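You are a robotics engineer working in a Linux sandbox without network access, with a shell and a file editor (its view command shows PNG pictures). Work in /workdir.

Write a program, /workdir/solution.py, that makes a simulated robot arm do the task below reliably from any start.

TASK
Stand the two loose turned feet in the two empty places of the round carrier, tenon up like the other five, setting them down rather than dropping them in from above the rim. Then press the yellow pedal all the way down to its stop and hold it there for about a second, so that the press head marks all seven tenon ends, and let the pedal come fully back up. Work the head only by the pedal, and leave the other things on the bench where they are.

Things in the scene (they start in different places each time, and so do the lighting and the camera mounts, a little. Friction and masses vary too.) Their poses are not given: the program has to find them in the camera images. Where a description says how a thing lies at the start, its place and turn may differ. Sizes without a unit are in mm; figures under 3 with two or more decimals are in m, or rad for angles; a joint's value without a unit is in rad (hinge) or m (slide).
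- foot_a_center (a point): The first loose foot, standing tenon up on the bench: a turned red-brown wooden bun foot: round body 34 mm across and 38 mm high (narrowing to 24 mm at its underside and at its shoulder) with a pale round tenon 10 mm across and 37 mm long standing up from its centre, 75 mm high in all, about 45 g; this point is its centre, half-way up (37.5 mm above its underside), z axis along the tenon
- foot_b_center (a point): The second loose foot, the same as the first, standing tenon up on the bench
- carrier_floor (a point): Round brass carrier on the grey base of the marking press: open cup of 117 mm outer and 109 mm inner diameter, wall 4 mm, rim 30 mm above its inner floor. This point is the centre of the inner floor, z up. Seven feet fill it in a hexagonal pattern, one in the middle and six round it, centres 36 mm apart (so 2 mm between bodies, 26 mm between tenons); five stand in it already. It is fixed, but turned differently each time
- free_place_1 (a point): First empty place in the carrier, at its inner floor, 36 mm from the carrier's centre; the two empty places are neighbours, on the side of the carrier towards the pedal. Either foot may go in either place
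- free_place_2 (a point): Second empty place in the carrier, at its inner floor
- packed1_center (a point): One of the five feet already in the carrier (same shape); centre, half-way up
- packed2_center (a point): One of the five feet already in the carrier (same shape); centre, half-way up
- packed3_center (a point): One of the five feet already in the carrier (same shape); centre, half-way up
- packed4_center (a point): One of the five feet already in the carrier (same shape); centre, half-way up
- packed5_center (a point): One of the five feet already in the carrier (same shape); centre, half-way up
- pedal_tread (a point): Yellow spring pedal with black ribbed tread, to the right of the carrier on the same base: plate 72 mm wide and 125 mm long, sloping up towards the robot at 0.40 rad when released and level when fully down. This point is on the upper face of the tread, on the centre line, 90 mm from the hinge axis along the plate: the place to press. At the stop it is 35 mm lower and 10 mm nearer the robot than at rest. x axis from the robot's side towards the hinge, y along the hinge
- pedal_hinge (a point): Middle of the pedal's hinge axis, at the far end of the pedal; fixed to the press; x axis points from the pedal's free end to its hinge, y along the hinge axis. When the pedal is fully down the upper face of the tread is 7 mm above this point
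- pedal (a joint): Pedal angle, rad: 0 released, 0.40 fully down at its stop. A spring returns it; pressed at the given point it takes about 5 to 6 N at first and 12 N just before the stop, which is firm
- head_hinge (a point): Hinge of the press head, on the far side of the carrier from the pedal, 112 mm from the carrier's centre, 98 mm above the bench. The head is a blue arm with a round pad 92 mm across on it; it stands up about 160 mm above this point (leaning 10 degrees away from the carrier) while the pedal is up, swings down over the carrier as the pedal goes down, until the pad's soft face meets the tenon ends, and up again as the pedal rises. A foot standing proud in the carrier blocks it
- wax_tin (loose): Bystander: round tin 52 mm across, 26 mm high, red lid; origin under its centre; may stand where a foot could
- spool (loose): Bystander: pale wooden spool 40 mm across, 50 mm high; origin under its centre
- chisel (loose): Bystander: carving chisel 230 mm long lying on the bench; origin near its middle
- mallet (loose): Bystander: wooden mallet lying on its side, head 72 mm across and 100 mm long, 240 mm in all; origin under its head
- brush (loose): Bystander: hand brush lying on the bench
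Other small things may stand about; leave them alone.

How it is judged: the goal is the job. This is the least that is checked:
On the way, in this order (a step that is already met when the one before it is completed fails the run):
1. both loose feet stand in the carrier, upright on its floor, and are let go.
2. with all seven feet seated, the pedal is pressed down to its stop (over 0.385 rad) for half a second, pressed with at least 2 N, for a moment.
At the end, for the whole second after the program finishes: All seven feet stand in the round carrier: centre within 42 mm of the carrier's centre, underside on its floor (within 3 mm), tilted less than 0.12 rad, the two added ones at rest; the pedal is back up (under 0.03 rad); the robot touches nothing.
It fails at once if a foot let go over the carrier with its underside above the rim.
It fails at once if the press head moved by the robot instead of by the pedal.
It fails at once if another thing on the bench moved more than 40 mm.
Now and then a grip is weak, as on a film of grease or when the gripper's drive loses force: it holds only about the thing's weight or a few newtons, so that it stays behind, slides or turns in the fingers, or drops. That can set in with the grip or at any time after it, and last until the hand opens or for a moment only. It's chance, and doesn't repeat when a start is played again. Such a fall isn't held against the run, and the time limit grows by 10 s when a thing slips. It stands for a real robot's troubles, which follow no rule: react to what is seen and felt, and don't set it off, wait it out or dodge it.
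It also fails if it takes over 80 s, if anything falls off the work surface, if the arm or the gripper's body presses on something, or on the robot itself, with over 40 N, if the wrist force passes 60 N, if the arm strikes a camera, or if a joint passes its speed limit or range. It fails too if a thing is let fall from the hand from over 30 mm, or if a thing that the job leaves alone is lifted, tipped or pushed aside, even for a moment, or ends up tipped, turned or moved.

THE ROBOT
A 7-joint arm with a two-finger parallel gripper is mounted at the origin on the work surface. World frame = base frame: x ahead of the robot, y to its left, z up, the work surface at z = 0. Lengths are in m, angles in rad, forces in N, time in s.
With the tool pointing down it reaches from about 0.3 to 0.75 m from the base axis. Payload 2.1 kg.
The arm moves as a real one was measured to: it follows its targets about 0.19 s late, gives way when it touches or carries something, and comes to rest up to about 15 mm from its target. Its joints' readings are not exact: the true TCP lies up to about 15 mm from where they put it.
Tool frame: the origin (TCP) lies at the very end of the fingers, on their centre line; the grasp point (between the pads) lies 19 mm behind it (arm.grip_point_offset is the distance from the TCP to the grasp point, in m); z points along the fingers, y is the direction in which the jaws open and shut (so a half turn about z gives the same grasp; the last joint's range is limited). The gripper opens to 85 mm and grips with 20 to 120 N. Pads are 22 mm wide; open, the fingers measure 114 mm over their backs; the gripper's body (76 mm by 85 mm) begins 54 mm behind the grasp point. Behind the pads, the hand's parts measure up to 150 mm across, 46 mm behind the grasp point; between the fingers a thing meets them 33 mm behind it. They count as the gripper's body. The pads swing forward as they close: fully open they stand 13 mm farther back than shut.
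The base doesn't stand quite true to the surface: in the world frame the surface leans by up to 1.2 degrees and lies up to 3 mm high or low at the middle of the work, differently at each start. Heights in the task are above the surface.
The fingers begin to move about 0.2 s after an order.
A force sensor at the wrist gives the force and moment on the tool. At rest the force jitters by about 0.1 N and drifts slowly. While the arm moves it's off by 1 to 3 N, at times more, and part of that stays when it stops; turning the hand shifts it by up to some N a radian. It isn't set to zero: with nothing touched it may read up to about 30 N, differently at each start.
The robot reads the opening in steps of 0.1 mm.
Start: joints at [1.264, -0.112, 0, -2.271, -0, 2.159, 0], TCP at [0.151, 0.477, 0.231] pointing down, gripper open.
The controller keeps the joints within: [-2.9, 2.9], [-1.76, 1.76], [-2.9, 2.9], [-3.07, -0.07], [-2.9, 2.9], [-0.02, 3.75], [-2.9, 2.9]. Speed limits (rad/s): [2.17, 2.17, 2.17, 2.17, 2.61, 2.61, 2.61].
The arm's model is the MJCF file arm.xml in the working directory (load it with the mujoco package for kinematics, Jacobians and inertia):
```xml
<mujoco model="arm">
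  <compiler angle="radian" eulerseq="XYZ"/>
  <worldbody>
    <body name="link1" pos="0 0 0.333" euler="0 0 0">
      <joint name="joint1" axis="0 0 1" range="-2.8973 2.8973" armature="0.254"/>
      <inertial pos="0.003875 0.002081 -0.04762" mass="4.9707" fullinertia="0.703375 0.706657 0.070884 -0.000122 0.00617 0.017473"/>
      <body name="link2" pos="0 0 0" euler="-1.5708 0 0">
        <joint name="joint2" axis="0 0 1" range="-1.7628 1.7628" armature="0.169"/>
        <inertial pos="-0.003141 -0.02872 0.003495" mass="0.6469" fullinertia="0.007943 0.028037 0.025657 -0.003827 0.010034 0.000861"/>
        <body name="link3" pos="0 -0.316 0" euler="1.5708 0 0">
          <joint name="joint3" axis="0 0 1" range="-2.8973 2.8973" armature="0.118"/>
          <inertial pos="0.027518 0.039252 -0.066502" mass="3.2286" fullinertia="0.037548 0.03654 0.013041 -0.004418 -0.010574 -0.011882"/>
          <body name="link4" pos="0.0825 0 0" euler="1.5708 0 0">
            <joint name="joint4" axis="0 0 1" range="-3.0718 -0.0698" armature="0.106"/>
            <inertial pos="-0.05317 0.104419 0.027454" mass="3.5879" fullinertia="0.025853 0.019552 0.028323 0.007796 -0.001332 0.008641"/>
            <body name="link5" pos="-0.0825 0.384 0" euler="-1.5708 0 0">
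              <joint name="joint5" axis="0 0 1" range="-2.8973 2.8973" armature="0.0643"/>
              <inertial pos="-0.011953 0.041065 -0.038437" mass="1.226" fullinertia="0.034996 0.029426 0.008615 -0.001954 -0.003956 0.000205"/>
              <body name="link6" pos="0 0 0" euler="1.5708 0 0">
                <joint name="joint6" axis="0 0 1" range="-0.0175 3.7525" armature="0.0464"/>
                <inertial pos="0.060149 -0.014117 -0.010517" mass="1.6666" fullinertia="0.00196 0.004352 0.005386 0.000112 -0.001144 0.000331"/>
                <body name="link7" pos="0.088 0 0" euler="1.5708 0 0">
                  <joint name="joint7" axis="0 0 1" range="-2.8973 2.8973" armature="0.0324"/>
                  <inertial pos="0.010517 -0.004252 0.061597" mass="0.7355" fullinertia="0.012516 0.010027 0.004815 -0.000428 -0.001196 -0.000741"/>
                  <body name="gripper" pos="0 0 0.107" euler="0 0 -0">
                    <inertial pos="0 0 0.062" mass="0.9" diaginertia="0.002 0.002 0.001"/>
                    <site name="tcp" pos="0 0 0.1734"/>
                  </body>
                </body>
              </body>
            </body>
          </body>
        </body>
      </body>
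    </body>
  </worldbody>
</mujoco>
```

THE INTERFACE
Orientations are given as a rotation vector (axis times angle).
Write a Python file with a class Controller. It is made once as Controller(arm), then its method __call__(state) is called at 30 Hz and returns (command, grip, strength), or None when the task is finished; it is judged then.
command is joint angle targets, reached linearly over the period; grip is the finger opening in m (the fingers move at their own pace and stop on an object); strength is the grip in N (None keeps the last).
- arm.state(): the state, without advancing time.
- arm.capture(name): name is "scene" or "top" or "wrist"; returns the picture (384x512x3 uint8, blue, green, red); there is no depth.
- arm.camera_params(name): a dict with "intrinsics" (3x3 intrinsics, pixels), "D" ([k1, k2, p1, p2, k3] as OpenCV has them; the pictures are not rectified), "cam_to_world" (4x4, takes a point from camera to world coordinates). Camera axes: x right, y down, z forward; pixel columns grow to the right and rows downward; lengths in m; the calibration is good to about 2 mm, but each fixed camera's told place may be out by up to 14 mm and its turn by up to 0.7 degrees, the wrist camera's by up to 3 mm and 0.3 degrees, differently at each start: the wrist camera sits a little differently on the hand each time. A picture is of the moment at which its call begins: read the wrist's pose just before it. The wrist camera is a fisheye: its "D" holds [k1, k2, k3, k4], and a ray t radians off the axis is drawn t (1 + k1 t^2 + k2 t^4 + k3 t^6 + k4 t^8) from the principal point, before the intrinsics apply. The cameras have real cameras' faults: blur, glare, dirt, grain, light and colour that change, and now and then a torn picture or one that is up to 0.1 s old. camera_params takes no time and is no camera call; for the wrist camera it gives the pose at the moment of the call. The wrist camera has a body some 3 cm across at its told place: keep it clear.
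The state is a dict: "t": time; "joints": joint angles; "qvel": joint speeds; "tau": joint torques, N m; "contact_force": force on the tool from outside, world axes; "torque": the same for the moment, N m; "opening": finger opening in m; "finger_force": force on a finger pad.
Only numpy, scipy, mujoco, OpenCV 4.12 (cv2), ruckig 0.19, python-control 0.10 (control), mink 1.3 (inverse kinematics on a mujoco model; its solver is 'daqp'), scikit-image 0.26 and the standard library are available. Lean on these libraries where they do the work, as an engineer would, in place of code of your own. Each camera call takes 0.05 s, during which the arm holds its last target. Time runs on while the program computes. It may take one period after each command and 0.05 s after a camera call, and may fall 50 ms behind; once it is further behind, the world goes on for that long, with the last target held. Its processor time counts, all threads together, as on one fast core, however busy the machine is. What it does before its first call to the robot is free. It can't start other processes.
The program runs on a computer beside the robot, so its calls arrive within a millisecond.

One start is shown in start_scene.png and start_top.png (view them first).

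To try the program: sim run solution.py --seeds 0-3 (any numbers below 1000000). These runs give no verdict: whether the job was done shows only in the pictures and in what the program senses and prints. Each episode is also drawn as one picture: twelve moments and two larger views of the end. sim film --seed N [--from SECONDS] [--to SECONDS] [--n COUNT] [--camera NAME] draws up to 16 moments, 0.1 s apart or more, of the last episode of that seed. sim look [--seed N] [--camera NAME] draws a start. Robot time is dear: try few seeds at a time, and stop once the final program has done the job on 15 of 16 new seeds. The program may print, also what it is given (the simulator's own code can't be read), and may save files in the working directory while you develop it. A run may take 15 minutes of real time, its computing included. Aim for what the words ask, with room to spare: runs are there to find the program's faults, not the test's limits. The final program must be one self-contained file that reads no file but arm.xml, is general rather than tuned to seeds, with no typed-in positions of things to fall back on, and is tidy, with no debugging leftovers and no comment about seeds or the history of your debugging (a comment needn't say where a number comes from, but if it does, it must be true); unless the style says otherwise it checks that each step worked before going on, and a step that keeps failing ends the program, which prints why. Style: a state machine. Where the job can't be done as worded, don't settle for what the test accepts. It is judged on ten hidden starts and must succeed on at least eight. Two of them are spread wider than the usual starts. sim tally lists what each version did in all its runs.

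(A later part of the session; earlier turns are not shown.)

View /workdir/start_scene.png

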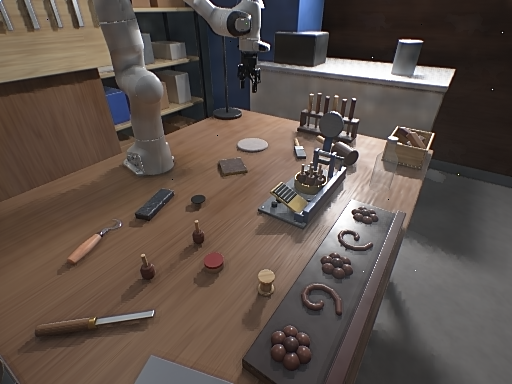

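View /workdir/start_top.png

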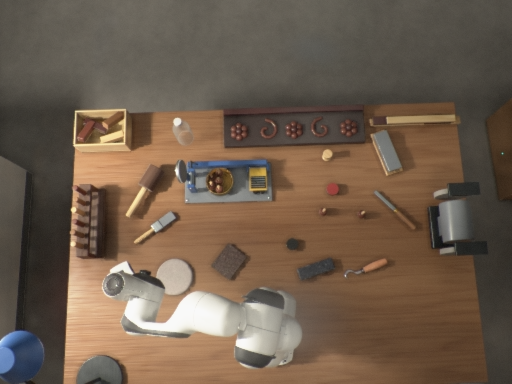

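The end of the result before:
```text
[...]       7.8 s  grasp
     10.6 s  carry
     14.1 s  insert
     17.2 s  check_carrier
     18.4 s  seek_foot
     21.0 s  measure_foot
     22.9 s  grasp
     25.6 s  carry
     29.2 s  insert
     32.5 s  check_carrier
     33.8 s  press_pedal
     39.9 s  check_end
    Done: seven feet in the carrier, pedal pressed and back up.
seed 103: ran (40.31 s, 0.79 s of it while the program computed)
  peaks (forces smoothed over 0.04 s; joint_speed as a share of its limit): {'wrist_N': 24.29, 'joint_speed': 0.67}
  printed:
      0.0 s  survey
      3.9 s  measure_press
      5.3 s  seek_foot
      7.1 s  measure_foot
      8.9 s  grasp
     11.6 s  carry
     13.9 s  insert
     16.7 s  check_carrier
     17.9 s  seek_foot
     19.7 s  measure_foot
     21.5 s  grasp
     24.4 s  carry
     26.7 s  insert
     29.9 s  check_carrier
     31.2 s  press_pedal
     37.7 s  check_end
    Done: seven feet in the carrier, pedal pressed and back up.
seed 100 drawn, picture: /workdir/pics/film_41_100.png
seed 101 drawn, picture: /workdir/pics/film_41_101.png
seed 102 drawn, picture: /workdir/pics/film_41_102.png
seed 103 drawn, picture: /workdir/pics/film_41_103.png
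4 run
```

```bash
cd /workdir && cat > dev/ends.py <<'E'
import sys,glob,cv2,numpy as np
t=[]
for s in sys.argv[1:]:
    im=cv2.imread(sorted(glob.glob(f'pics/film_*_{s}.png'),key=lambda p:int(p.split('_')[1]))[-1])
    row=np.hstack([im[675:1000,130:600],cv2.resize(im[0:225,0:300],(433,325)),cv2.resize(im[450:675,900:1200],(433,325))]).copy()
    cv2.putText(row,s,(5,315),0,.8,(0,255,255),2);t.append(row)
cv2.imwrite('pics/ends.png',np.vstack(t))
E
python dev/ends.py 100 101 102 103; sim tally | tail -2; sim film --seed 100 --from 36 --to 41 --n 12 --camera scene; sim film --seed 100 --from 36 --to 41 --n 12 --camera wrist
```

View /workdir/pics/ends.png

```text
version 12, dev/acc_far.py: 1 runs, on seeds 14; peak wrist force 24 N, highest fall 9 mm, largest shift of a thing to be left alone 0 mm
version 13, solution.py as it stands: 4 runs, on seeds 100-103; peak wrist force 25 N, highest fall 0 mm, largest shift of a thing to be left alone 0 mm
picture: /workdir/pics/part_5_100.png
picture: /workdir/pics/part_6_100.png
```

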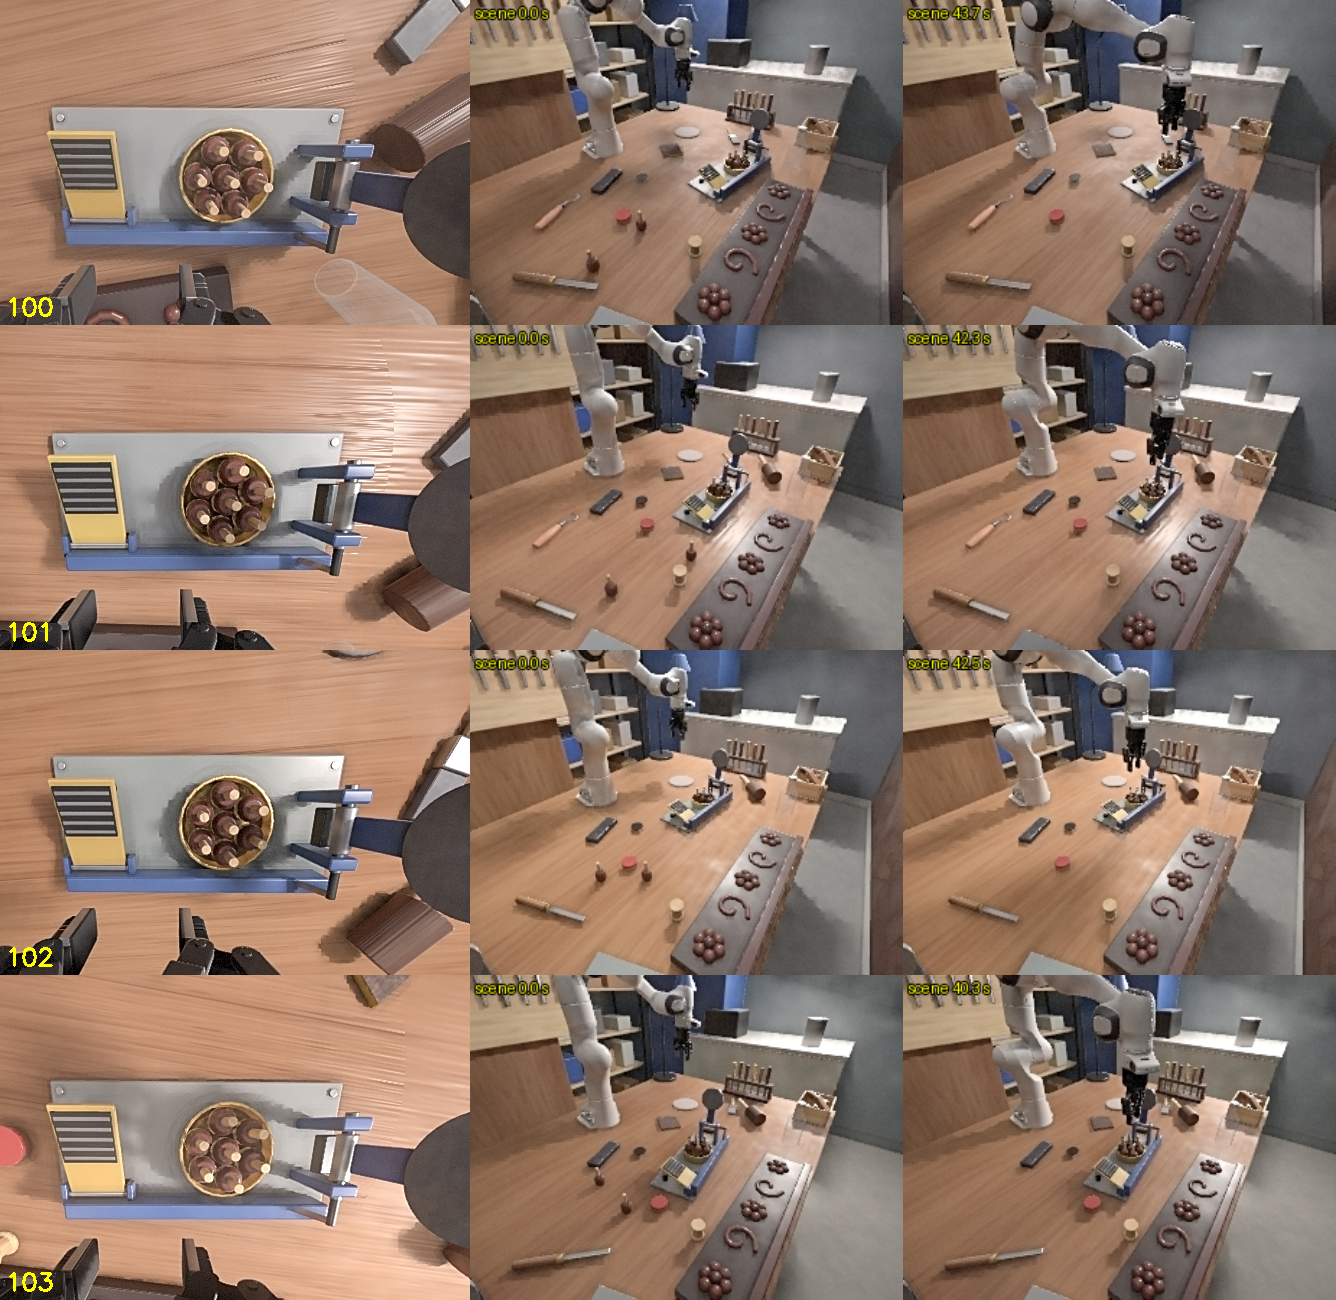

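View /workdir/pics/part_6_100.png

```bash
cd /workdir && sim tally | tail -2; sim run solution.py --seeds 104-107 && python dev/ends.py 104 105 106 107; sim tally | tail -1
```

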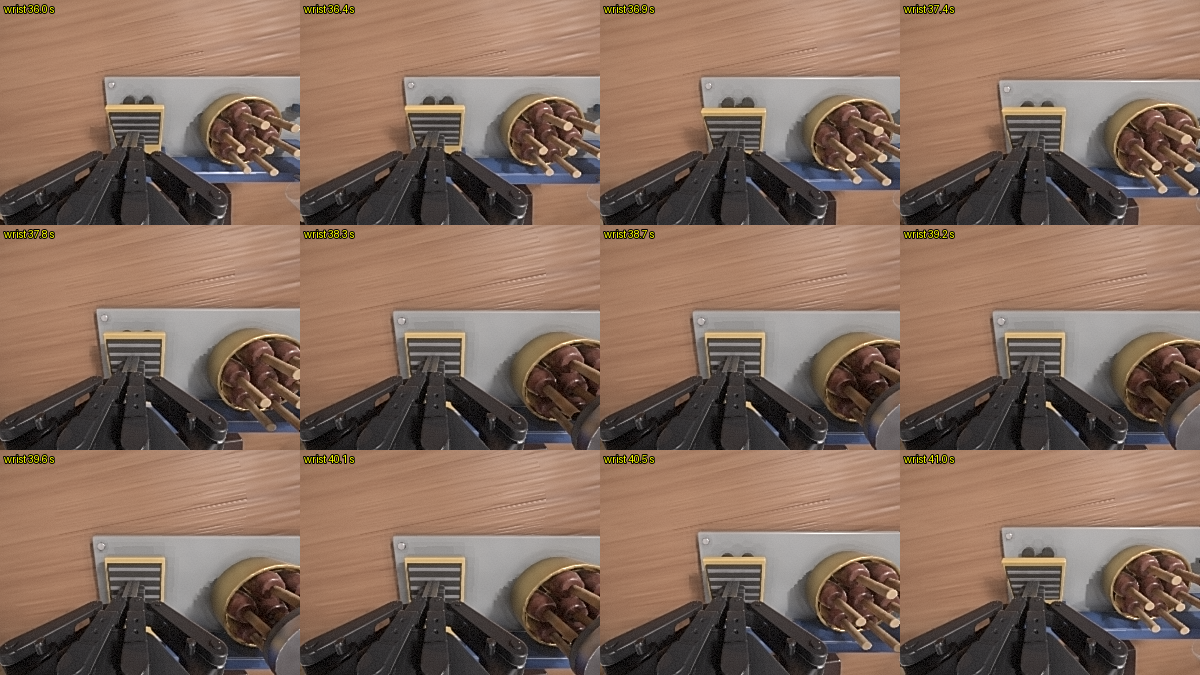

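```text
version 12, dev/acc_far.py: 1 runs, on seeds 14; peak wrist force 24 N, highest fall 9 mm, largest shift of a thing to be left alone 0 mm
version 13, solution.py as it stands: 4 runs, on seeds 100-103; peak wrist force 25 N, highest fall 0 mm, largest shift of a thing to be left alone 0 mm
seed 104: ran (41.67 s, 0.62 s of it while the program computed)
  peaks (forces smoothed over 0.04 s; joint_speed as a share of its limit): {'wrist_N': 23.18, 'joint_speed': 0.66}
  printed:
      0.0 s  survey
      3.1 s  measure_press
      4.5 s  seek_foot
      6.1 s  measure_foot
      8.0 s  grasp
     10.8 s  carry
     13.7 s  insert
     17.0 s  check_carrier
     18.2 s  seek_foot
     20.4 s  measure_foot
     22.2 s  grasp
     24.9 s  carry
     28.1 s  insert
     31.2 s  check_carrier
     32.6 s  press_pedal
     39.1 s  check_end
    Done: seven feet in the carrier, pedal pressed and back up.
seed 105: ran (41.14 s, 0.62 s of it while the program computed)
  peaks (forces smoothed over 0.04 s; joint_speed as a share of its limit): {'wrist_N': 23.81, 'joint_speed': 0.66}
  printed:
      0.0 s  survey
      3.1 s  measure_press
      4.2 s  seek_foot
      6.7 s  measure_foot
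      8.7 s  grasp
     11.2 s  carry
     14.9 s  insert
     17.6 s  check_carrier
     18.8 s  seek_foot
     20.8 s  measure_foot
     22.6 s  grasp
     25.3 s  carry
     27.9 s  insert
     31.1 s  check_carrier
     32.4 s  press_pedal
     38.6 s  check_end
    Done: seven feet in the carrier, pedal pressed and back up.
seed 106: ran (41.87 s, 0.75 s of it while the program computed)
  peaks (forces smoothed over 0.04 s; joint_speed as a share of its limit): {'wrist_N': 23.85, 'joint_speed': 0.6}
  printed:
      0.0 s  survey
      3.1 s  measure_press
      4.3 s  seek_foot
      6.2 s  measure_foot
      8.0 s  grasp
     10.8 s  carry
     13.2 s  insert
     16.5 s  check_carrier
     17.7 s  seek_foot
     20.2 s  measure_foot
     22.0 s  grasp
     24.8 s  carry
     28.3 s  insert
     31.4 s  check_carrier
     32.8 s  press_pedal
     39.3 s  check_end
    Done: seven feet in the carrier, pedal pressed and back up.
seed 107: ran (43.25 s, 0.67 s of it while the program computed)
  peaks (forces smoothed over 0.04 s; joint_speed as a share of its limit): {'wrist_N': 23.75, 'joint_speed': 0.65}
  printed:
      0.0 s  survey
      3.5 s  measure_press
      4.7 s  seek_foot
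      7.0 s  measure_foot
      8.8 s  grasp
     11.4 s  carry
     14.6 s  insert
     17.4 s  check_carrier
     18.6 s  seek_foot
     21.6 s  measure_foot
     23.4 s  grasp
     26.1 s  carry
     29.9 s  insert
     33.1 s  check_carrier
     34.3 s  press_pedal
     40.7 s  check_end
    Done: seven feet in the carrier, pedal pressed and back up.
seed 104 drawn, picture: /workdir/pics/film_45_104.png
seed 105 drawn, picture: /workdir/pics/film_45_105.png
seed 106 drawn, picture: /workdir/pics/film_45_106.png
seed 107 drawn, picture: /workdir/pics/film_45_107.png
4 run
version 13, solution.py as it stands: 8 runs, on seeds 100-107; peak wrist force 25 N, highest fall 0 mm, largest shift of a thing to be left alone 0 mm
```

View /workdir/pics/ends.png

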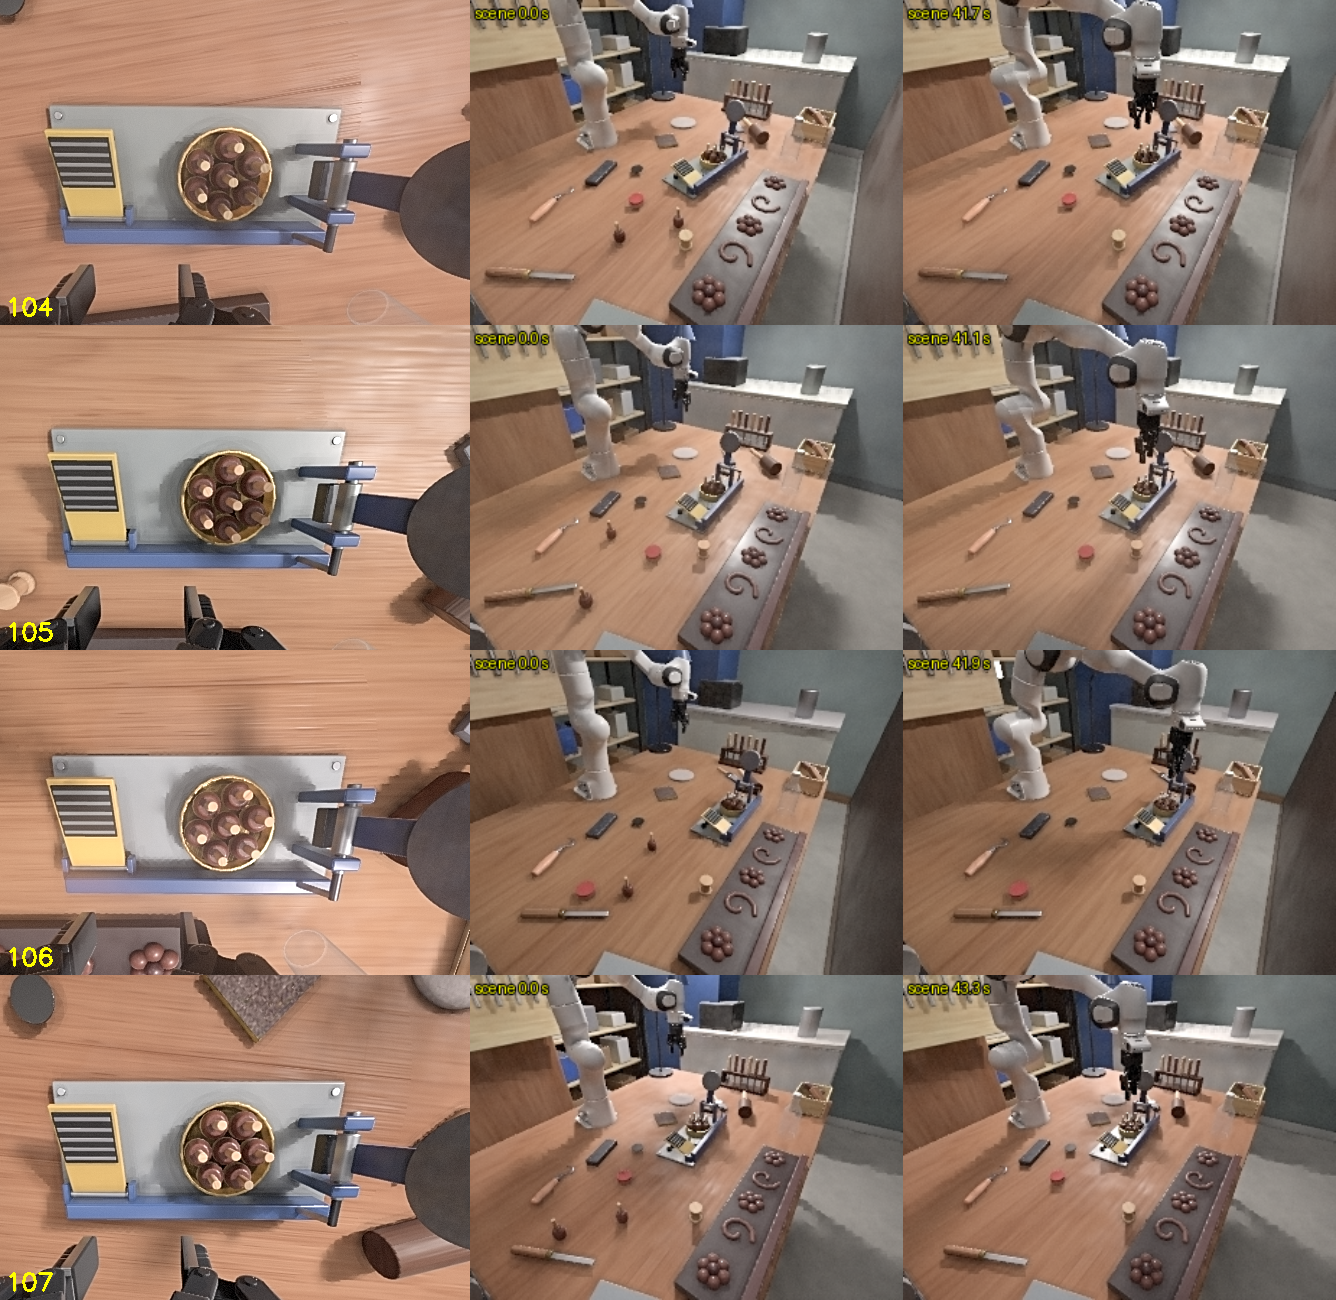

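```bash
cd /workdir && sim run solution.py --seeds 108-111 && python dev/ends.py 108 109 110 111; sim tally | tail -1
```

View /workdir/pics/ends.png

```text
seed 108: ran (44.4 s, 0.78 s of it while the program computed)
  peaks (forces smoothed over 0.04 s; joint_speed as a share of its limit): {'wrist_N': 23.72, 'joint_speed': 0.61}
  printed:
      0.0 s  survey
      3.0 s  measure_press
      4.2 s  seek_foot
      7.0 s  measure_foot
      8.9 s  grasp
     11.7 s  carry
     15.5 s  insert
     18.6 s  check_carrier
     19.8 s  seek_foot
     22.6 s  measure_foot
     24.4 s  grasp
     27.2 s  carry
     31.0 s  insert
     34.2 s  check_carrier
     35.5 s  press_pedal
     41.8 s  check_end
    Done: seven feet in the carrier, pedal pressed and back up.
seed 109: ran (59.53 s, 0.78 s of it while the program computed)
  peaks (forces smoothed over 0.04 s; joint_speed as a share of its limit): {'wrist_N': 23.59, 'joint_speed': 0.64}
  printed:
      0.0 s  survey
      2.6 s  measure_press
      3.7 s  seek_foot
      7.1 s  measure_foot
      8.9 s  grasp
             the grip on the foot failed
     13.0 s  seek_foot
     14.3 s  measure_foot
     16.2 s  grasp
             the grip on the foot failed
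     20.9 s  seek_foot
     22.2 s  measure_foot
     24.1 s  grasp
     26.7 s  carry
     31.5 s  insert
     34.7 s  check_carrier
     35.9 s  seek_foot
     38.4 s  measure_foot
     40.3 s  grasp
     42.9 s  carry
     46.4 s  insert
     49.5 s  check_carrier
     50.8 s  press_pedal
     57.0 s  check_end
    Done: seven feet in the carrier, pedal pressed and back up.
seed 110: ran (42.76 s, 1.04 s of it while the program computed)
  peaks (forces smoothed over 0.04 s; joint_speed as a share of its limit): {'wrist_N': 23.68, 'joint_speed': 0.64}
  printed:
      0.0 s  survey
      3.1 s  measure_press
      4.5 s  seek_foot
      7.2 s  measure_foot
      9.3 s  grasp
     12.0 s  carry
     15.6 s  insert
     18.8 s  check_carrier
     20.0 s  seek_foot
     22.0 s  measure_foot
     24.0 s  grasp
     26.6 s  carry
     29.6 s  insert
     32.9 s  check_carrier
     34.2 s  press_pedal
     40.2 s  check_end
    Done: seven feet in the carrier, pedal pressed and back up.
seed 111: ran (40.67 s, 0.82 s of it while the program computed)
  peaks (forces smoothed over 0.04 s; joint_speed as a share of its limit): {'wrist_N': 23.99, 'joint_speed': 0.64}
  printed:
      0.0 s  survey
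      3.4 s  measure_press
      4.5 s  seek_foot
      6.7 s  measure_foot
      8.5 s  grasp
     11.2 s  carry
     14.1 s  insert
     17.1 s  check_carrier
     18.3 s  seek_foot
     20.3 s  measure_foot
     22.1 s  grasp
     24.9 s  carry
     27.3 s  insert
     30.6 s  check_carrier
     31.9 s  press_pedal
     38.1 s  check_end
    Done: seven feet in the carrier, pedal pressed and back up.
seed 108 drawn, picture: /workdir/pics/film_49_108.png
seed 109 drawn, picture: /workdir/pics/film_49_109.png
seed 110 drawn, picture: /workdir/pics/film_49_110.png
seed 111 drawn, picture: /workdir/pics/film_49_111.png
4 run
version 13, solution.py as it stands: 12 runs, on seeds 100-111; peak wrist force 25 N, highest fall 0 mm, largest shift of a thing to be left alone 0 mm
```

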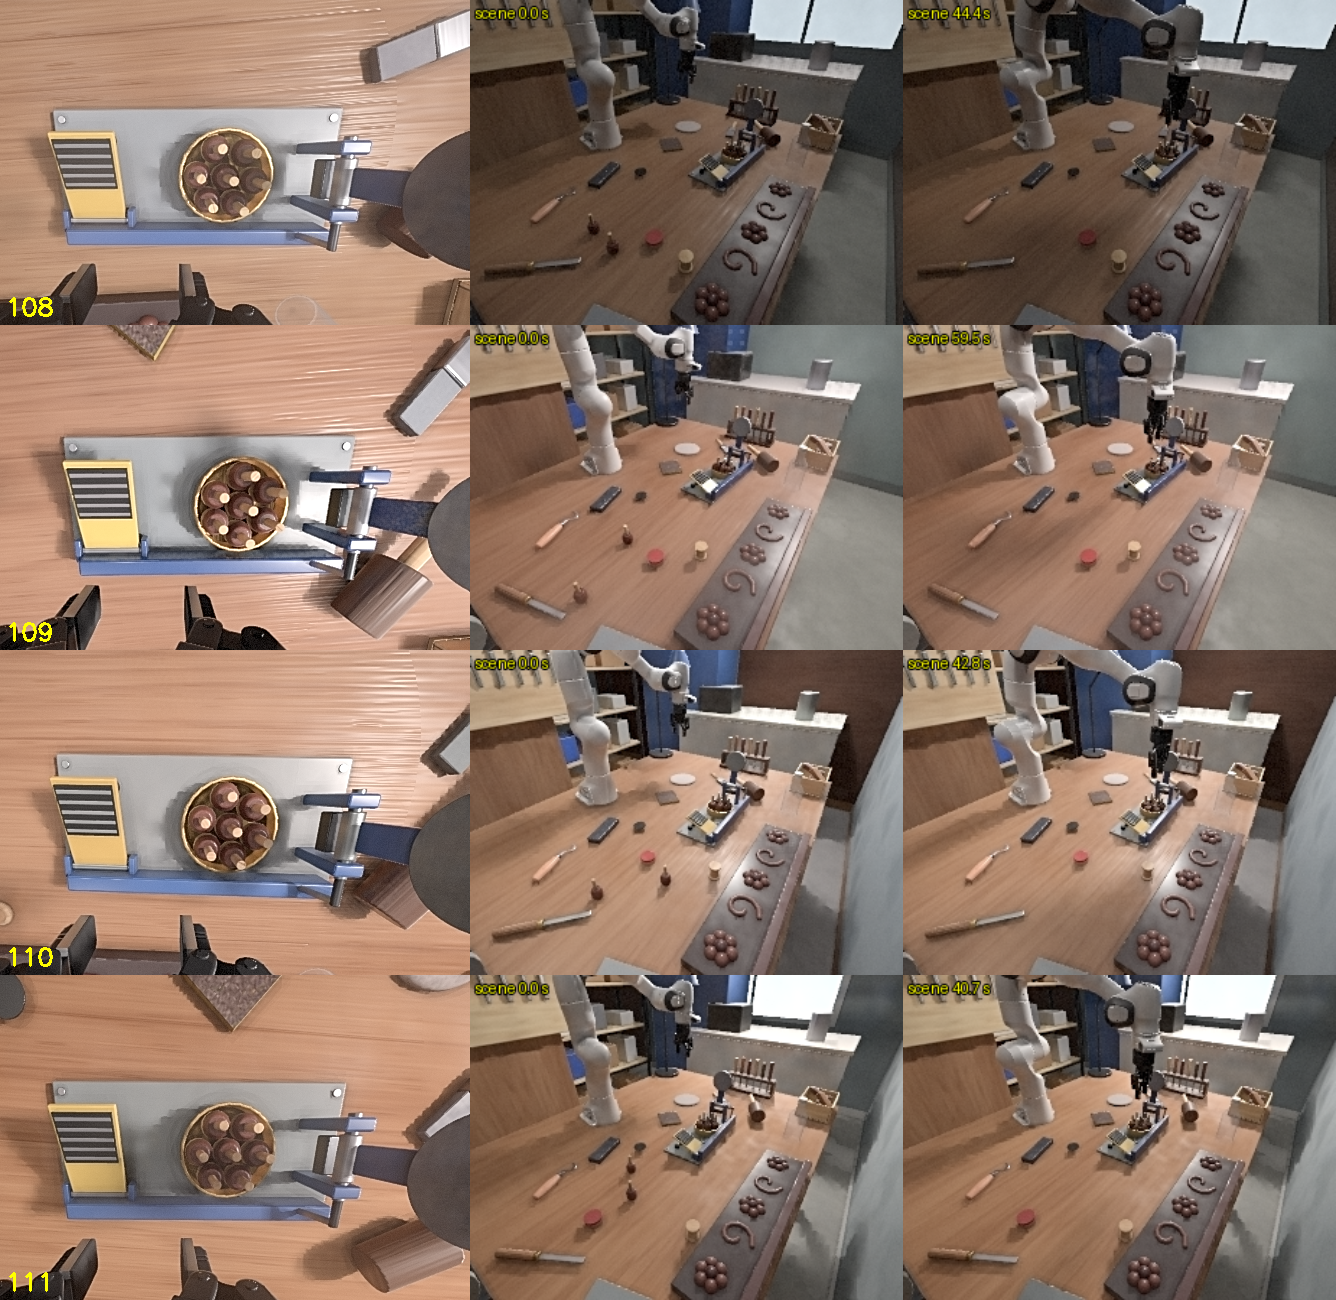

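```bash
cd /workdir && sim film --seed 109 --from 10 --to 21 --n 16 --camera wrist | tee /tmp/f; cp $(awk '{print $2}' /tmp/f) pics/a.png; sim run solution.py --seeds 112-115 && python dev/ends.py 112 113 114 115; sim tally | tail -1
```

View /workdir/pics/a.png

View /workdir/pics/ends.png

```text
picture: /workdir/pics/part_7_109.png
seed 112: ran (43.23 s, 0.55 s of it while the program computed)
  peaks (forces smoothed over 0.04 s; joint_speed as a share of its limit): {'wrist_N': 24.05, 'joint_speed': 0.6}
  printed:
      0.0 s  survey
      2.6 s  measure_press
      3.8 s  seek_foot
      6.4 s  measure_foot
      8.2 s  grasp
     10.9 s  carry
     14.9 s  insert
     18.2 s  check_carrier
     19.4 s  seek_foot
     21.6 s  measure_foot
     23.5 s  grasp
     26.2 s  carry
     29.6 s  insert
     32.9 s  check_carrier
     34.3 s  press_pedal
     40.6 s  check_end
    Done: seven feet in the carrier, pedal pressed and back up.
seed 113: ran (50.29 s, 0.79 s of it while the program computed)
  peaks (forces smoothed over 0.04 s; joint_speed as a share of its limit): {'wrist_N': 24.13, 'joint_speed': 0.67}
  printed:
      0.0 s  survey
      3.5 s  measure_press
      4.6 s  seek_foot
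      6.4 s  measure_foot
      8.2 s  grasp
             the grip on the foot failed
     13.1 s  seek_foot
     14.5 s  measure_foot
     16.3 s  grasp
     19.1 s  carry
     21.4 s  insert
     24.6 s  check_carrier
     25.9 s  seek_foot
     28.6 s  measure_foot
     30.5 s  grasp
     33.3 s  carry
     36.9 s  insert
     40.0 s  check_carrier
     41.4 s  press_pedal
     47.7 s  check_end
    Done: seven feet in the carrier, pedal pressed and back up.
seed 114: ran (42.43 s, 0.82 s of it while the program computed)
  peaks (forces smoothed over 0.04 s; joint_speed as a share of its limit): {'wrist_N': 23.83, 'joint_speed': 0.68}
  printed:
      0.0 s  survey
      3.9 s  measure_press
      5.2 s  seek_foot
      7.8 s  measure_foot
      9.7 s  grasp
     12.3 s  carry
     15.6 s  insert
     18.8 s  check_carrier
     20.1 s  seek_foot
     21.9 s  measure_foot
     23.7 s  grasp
     26.4 s  carry
     28.8 s  insert
     32.1 s  check_carrier
     33.5 s  press_pedal
     39.8 s  check_end
    Done: seven feet in the carrier, pedal pressed and back up.
seed 115: ran (48.01 s, 0.38 s of it while the program computed)
  peaks (forces smoothed over 0.04 s; joint_speed as a share of its limit): {'wrist_N': 23.61, 'joint_speed': 0.61}
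  printed:
      0.0 s  survey
      2.8 s  measure_press
      4.2 s  seek_foot
      6.1 s  measure_foot
      7.9 s  grasp
     10.6 s  carry
     13.4 s  insert
     16.7 s  check_carrier
     18.0 s  seek_foot
     20.5 s  measure_foot
     22.3 s  grasp
             the grip on the foot failed
     25.5 s  seek_foot
     26.7 s  measure_foot
     28.7 s  grasp
     31.3 s  carry
     34.4 s  insert
     37.6 s  check_carrier
     39.0 s  press_pedal
     45.5 s  check_end
    Done: seven feet in the carrier, pedal pressed and back up.
seed 112 drawn, picture: /workdir/pics/film_53_112.png
seed 113 drawn, picture: /workdir/pics/film_53_113.png
seed 114 drawn, picture: /workdir/pics/film_53_114.png
seed 115 drawn, picture: /workdir/pics/film_53_115.png
4 run
version 13, solution.py as it stands: 16 runs, on seeds 100-115; peak wrist force 25 N, highest fall 0 mm, largest shift of a thing to be left alone 0 mm
```

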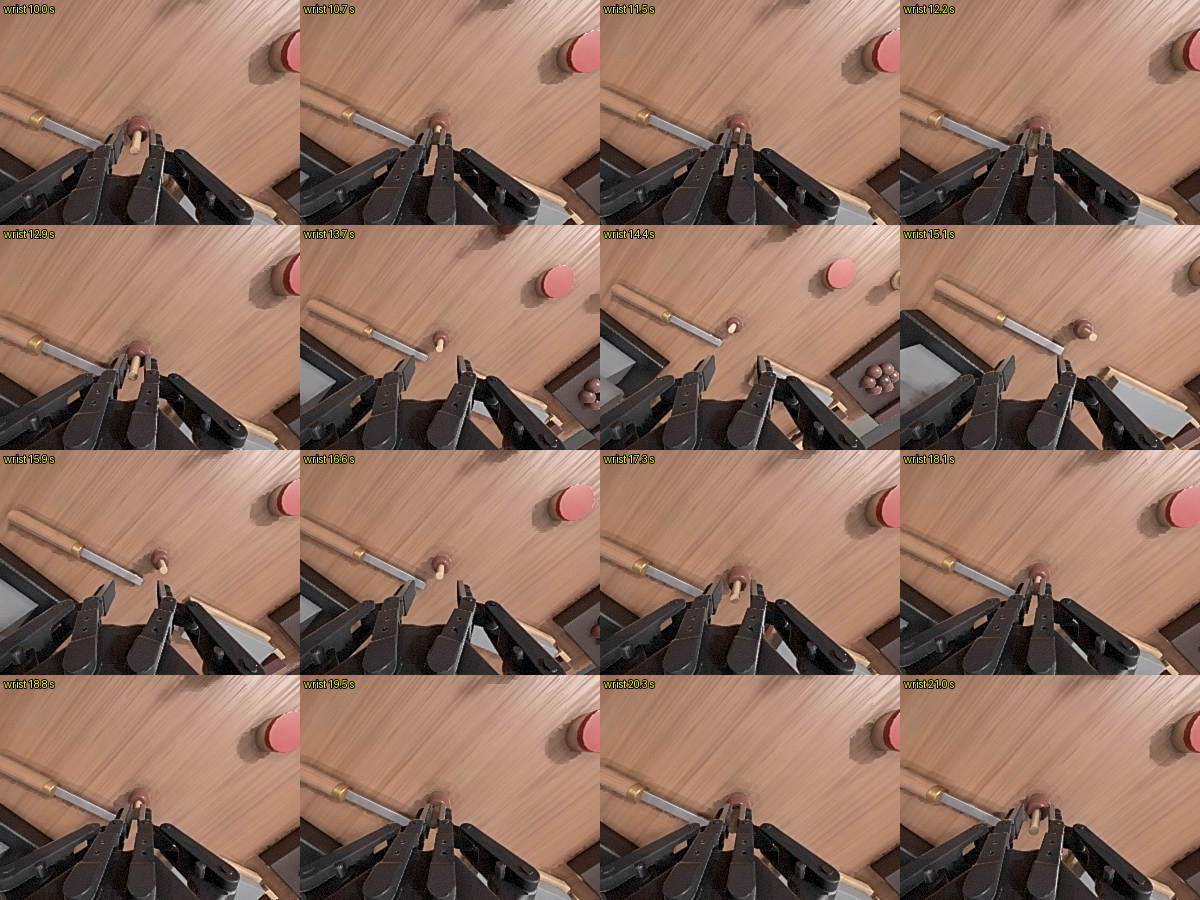

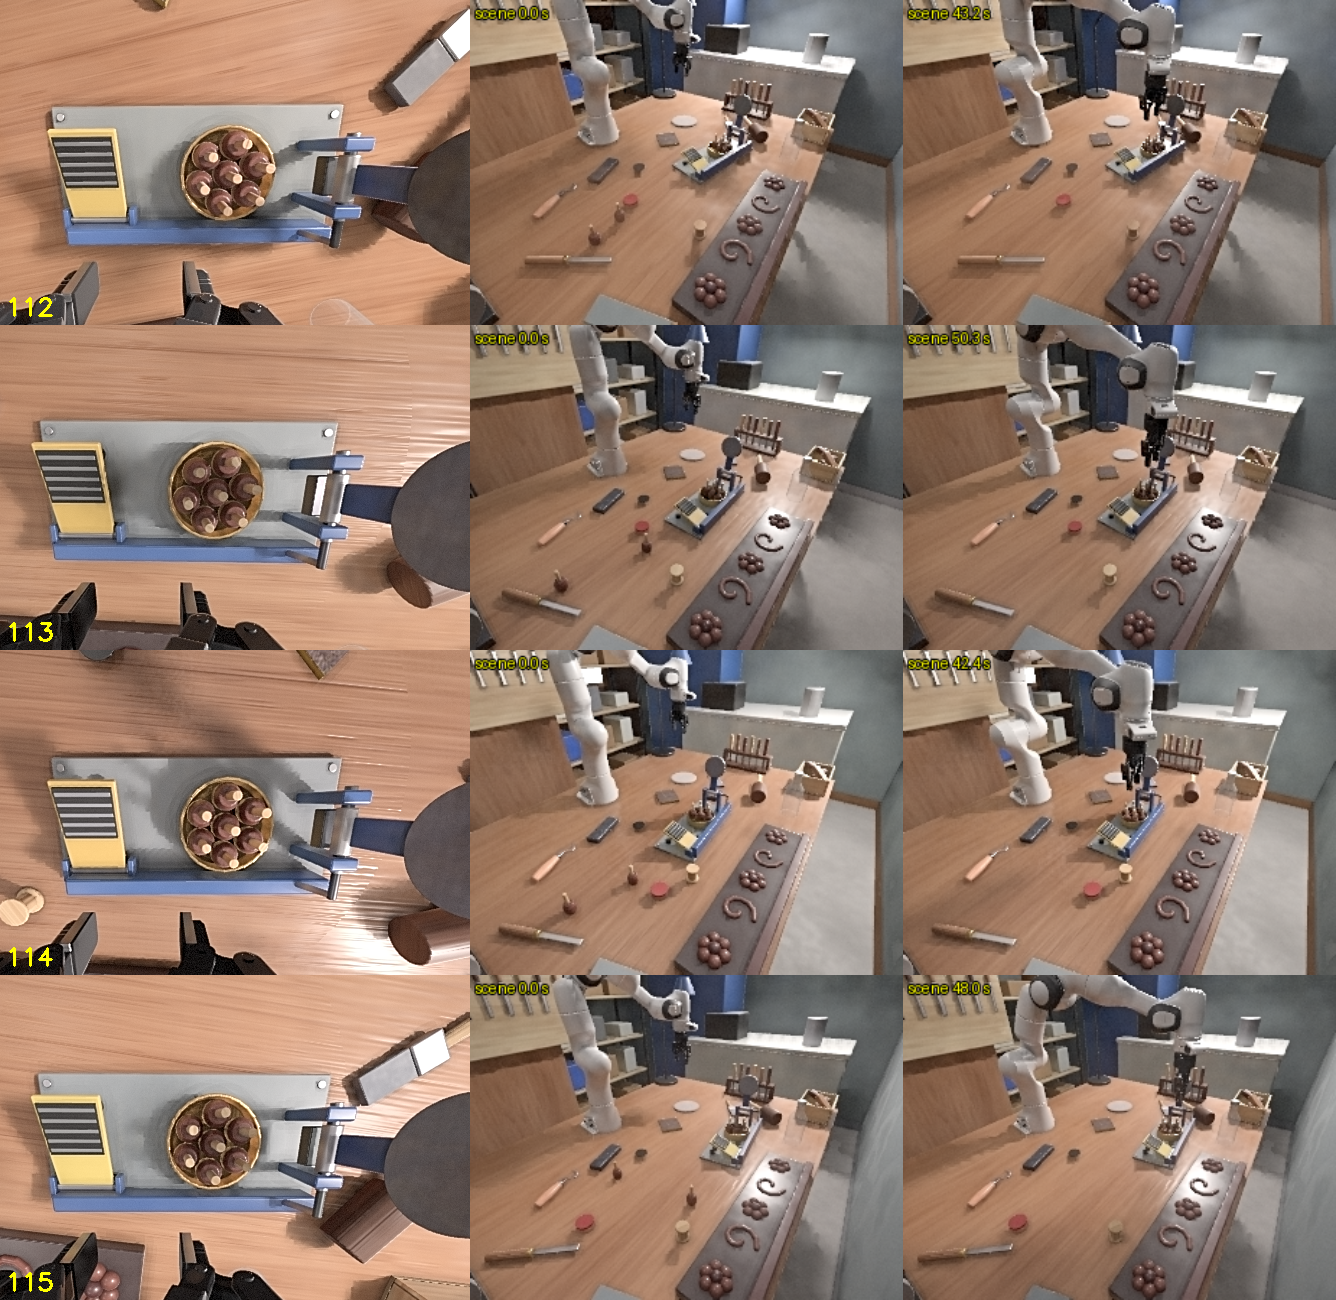

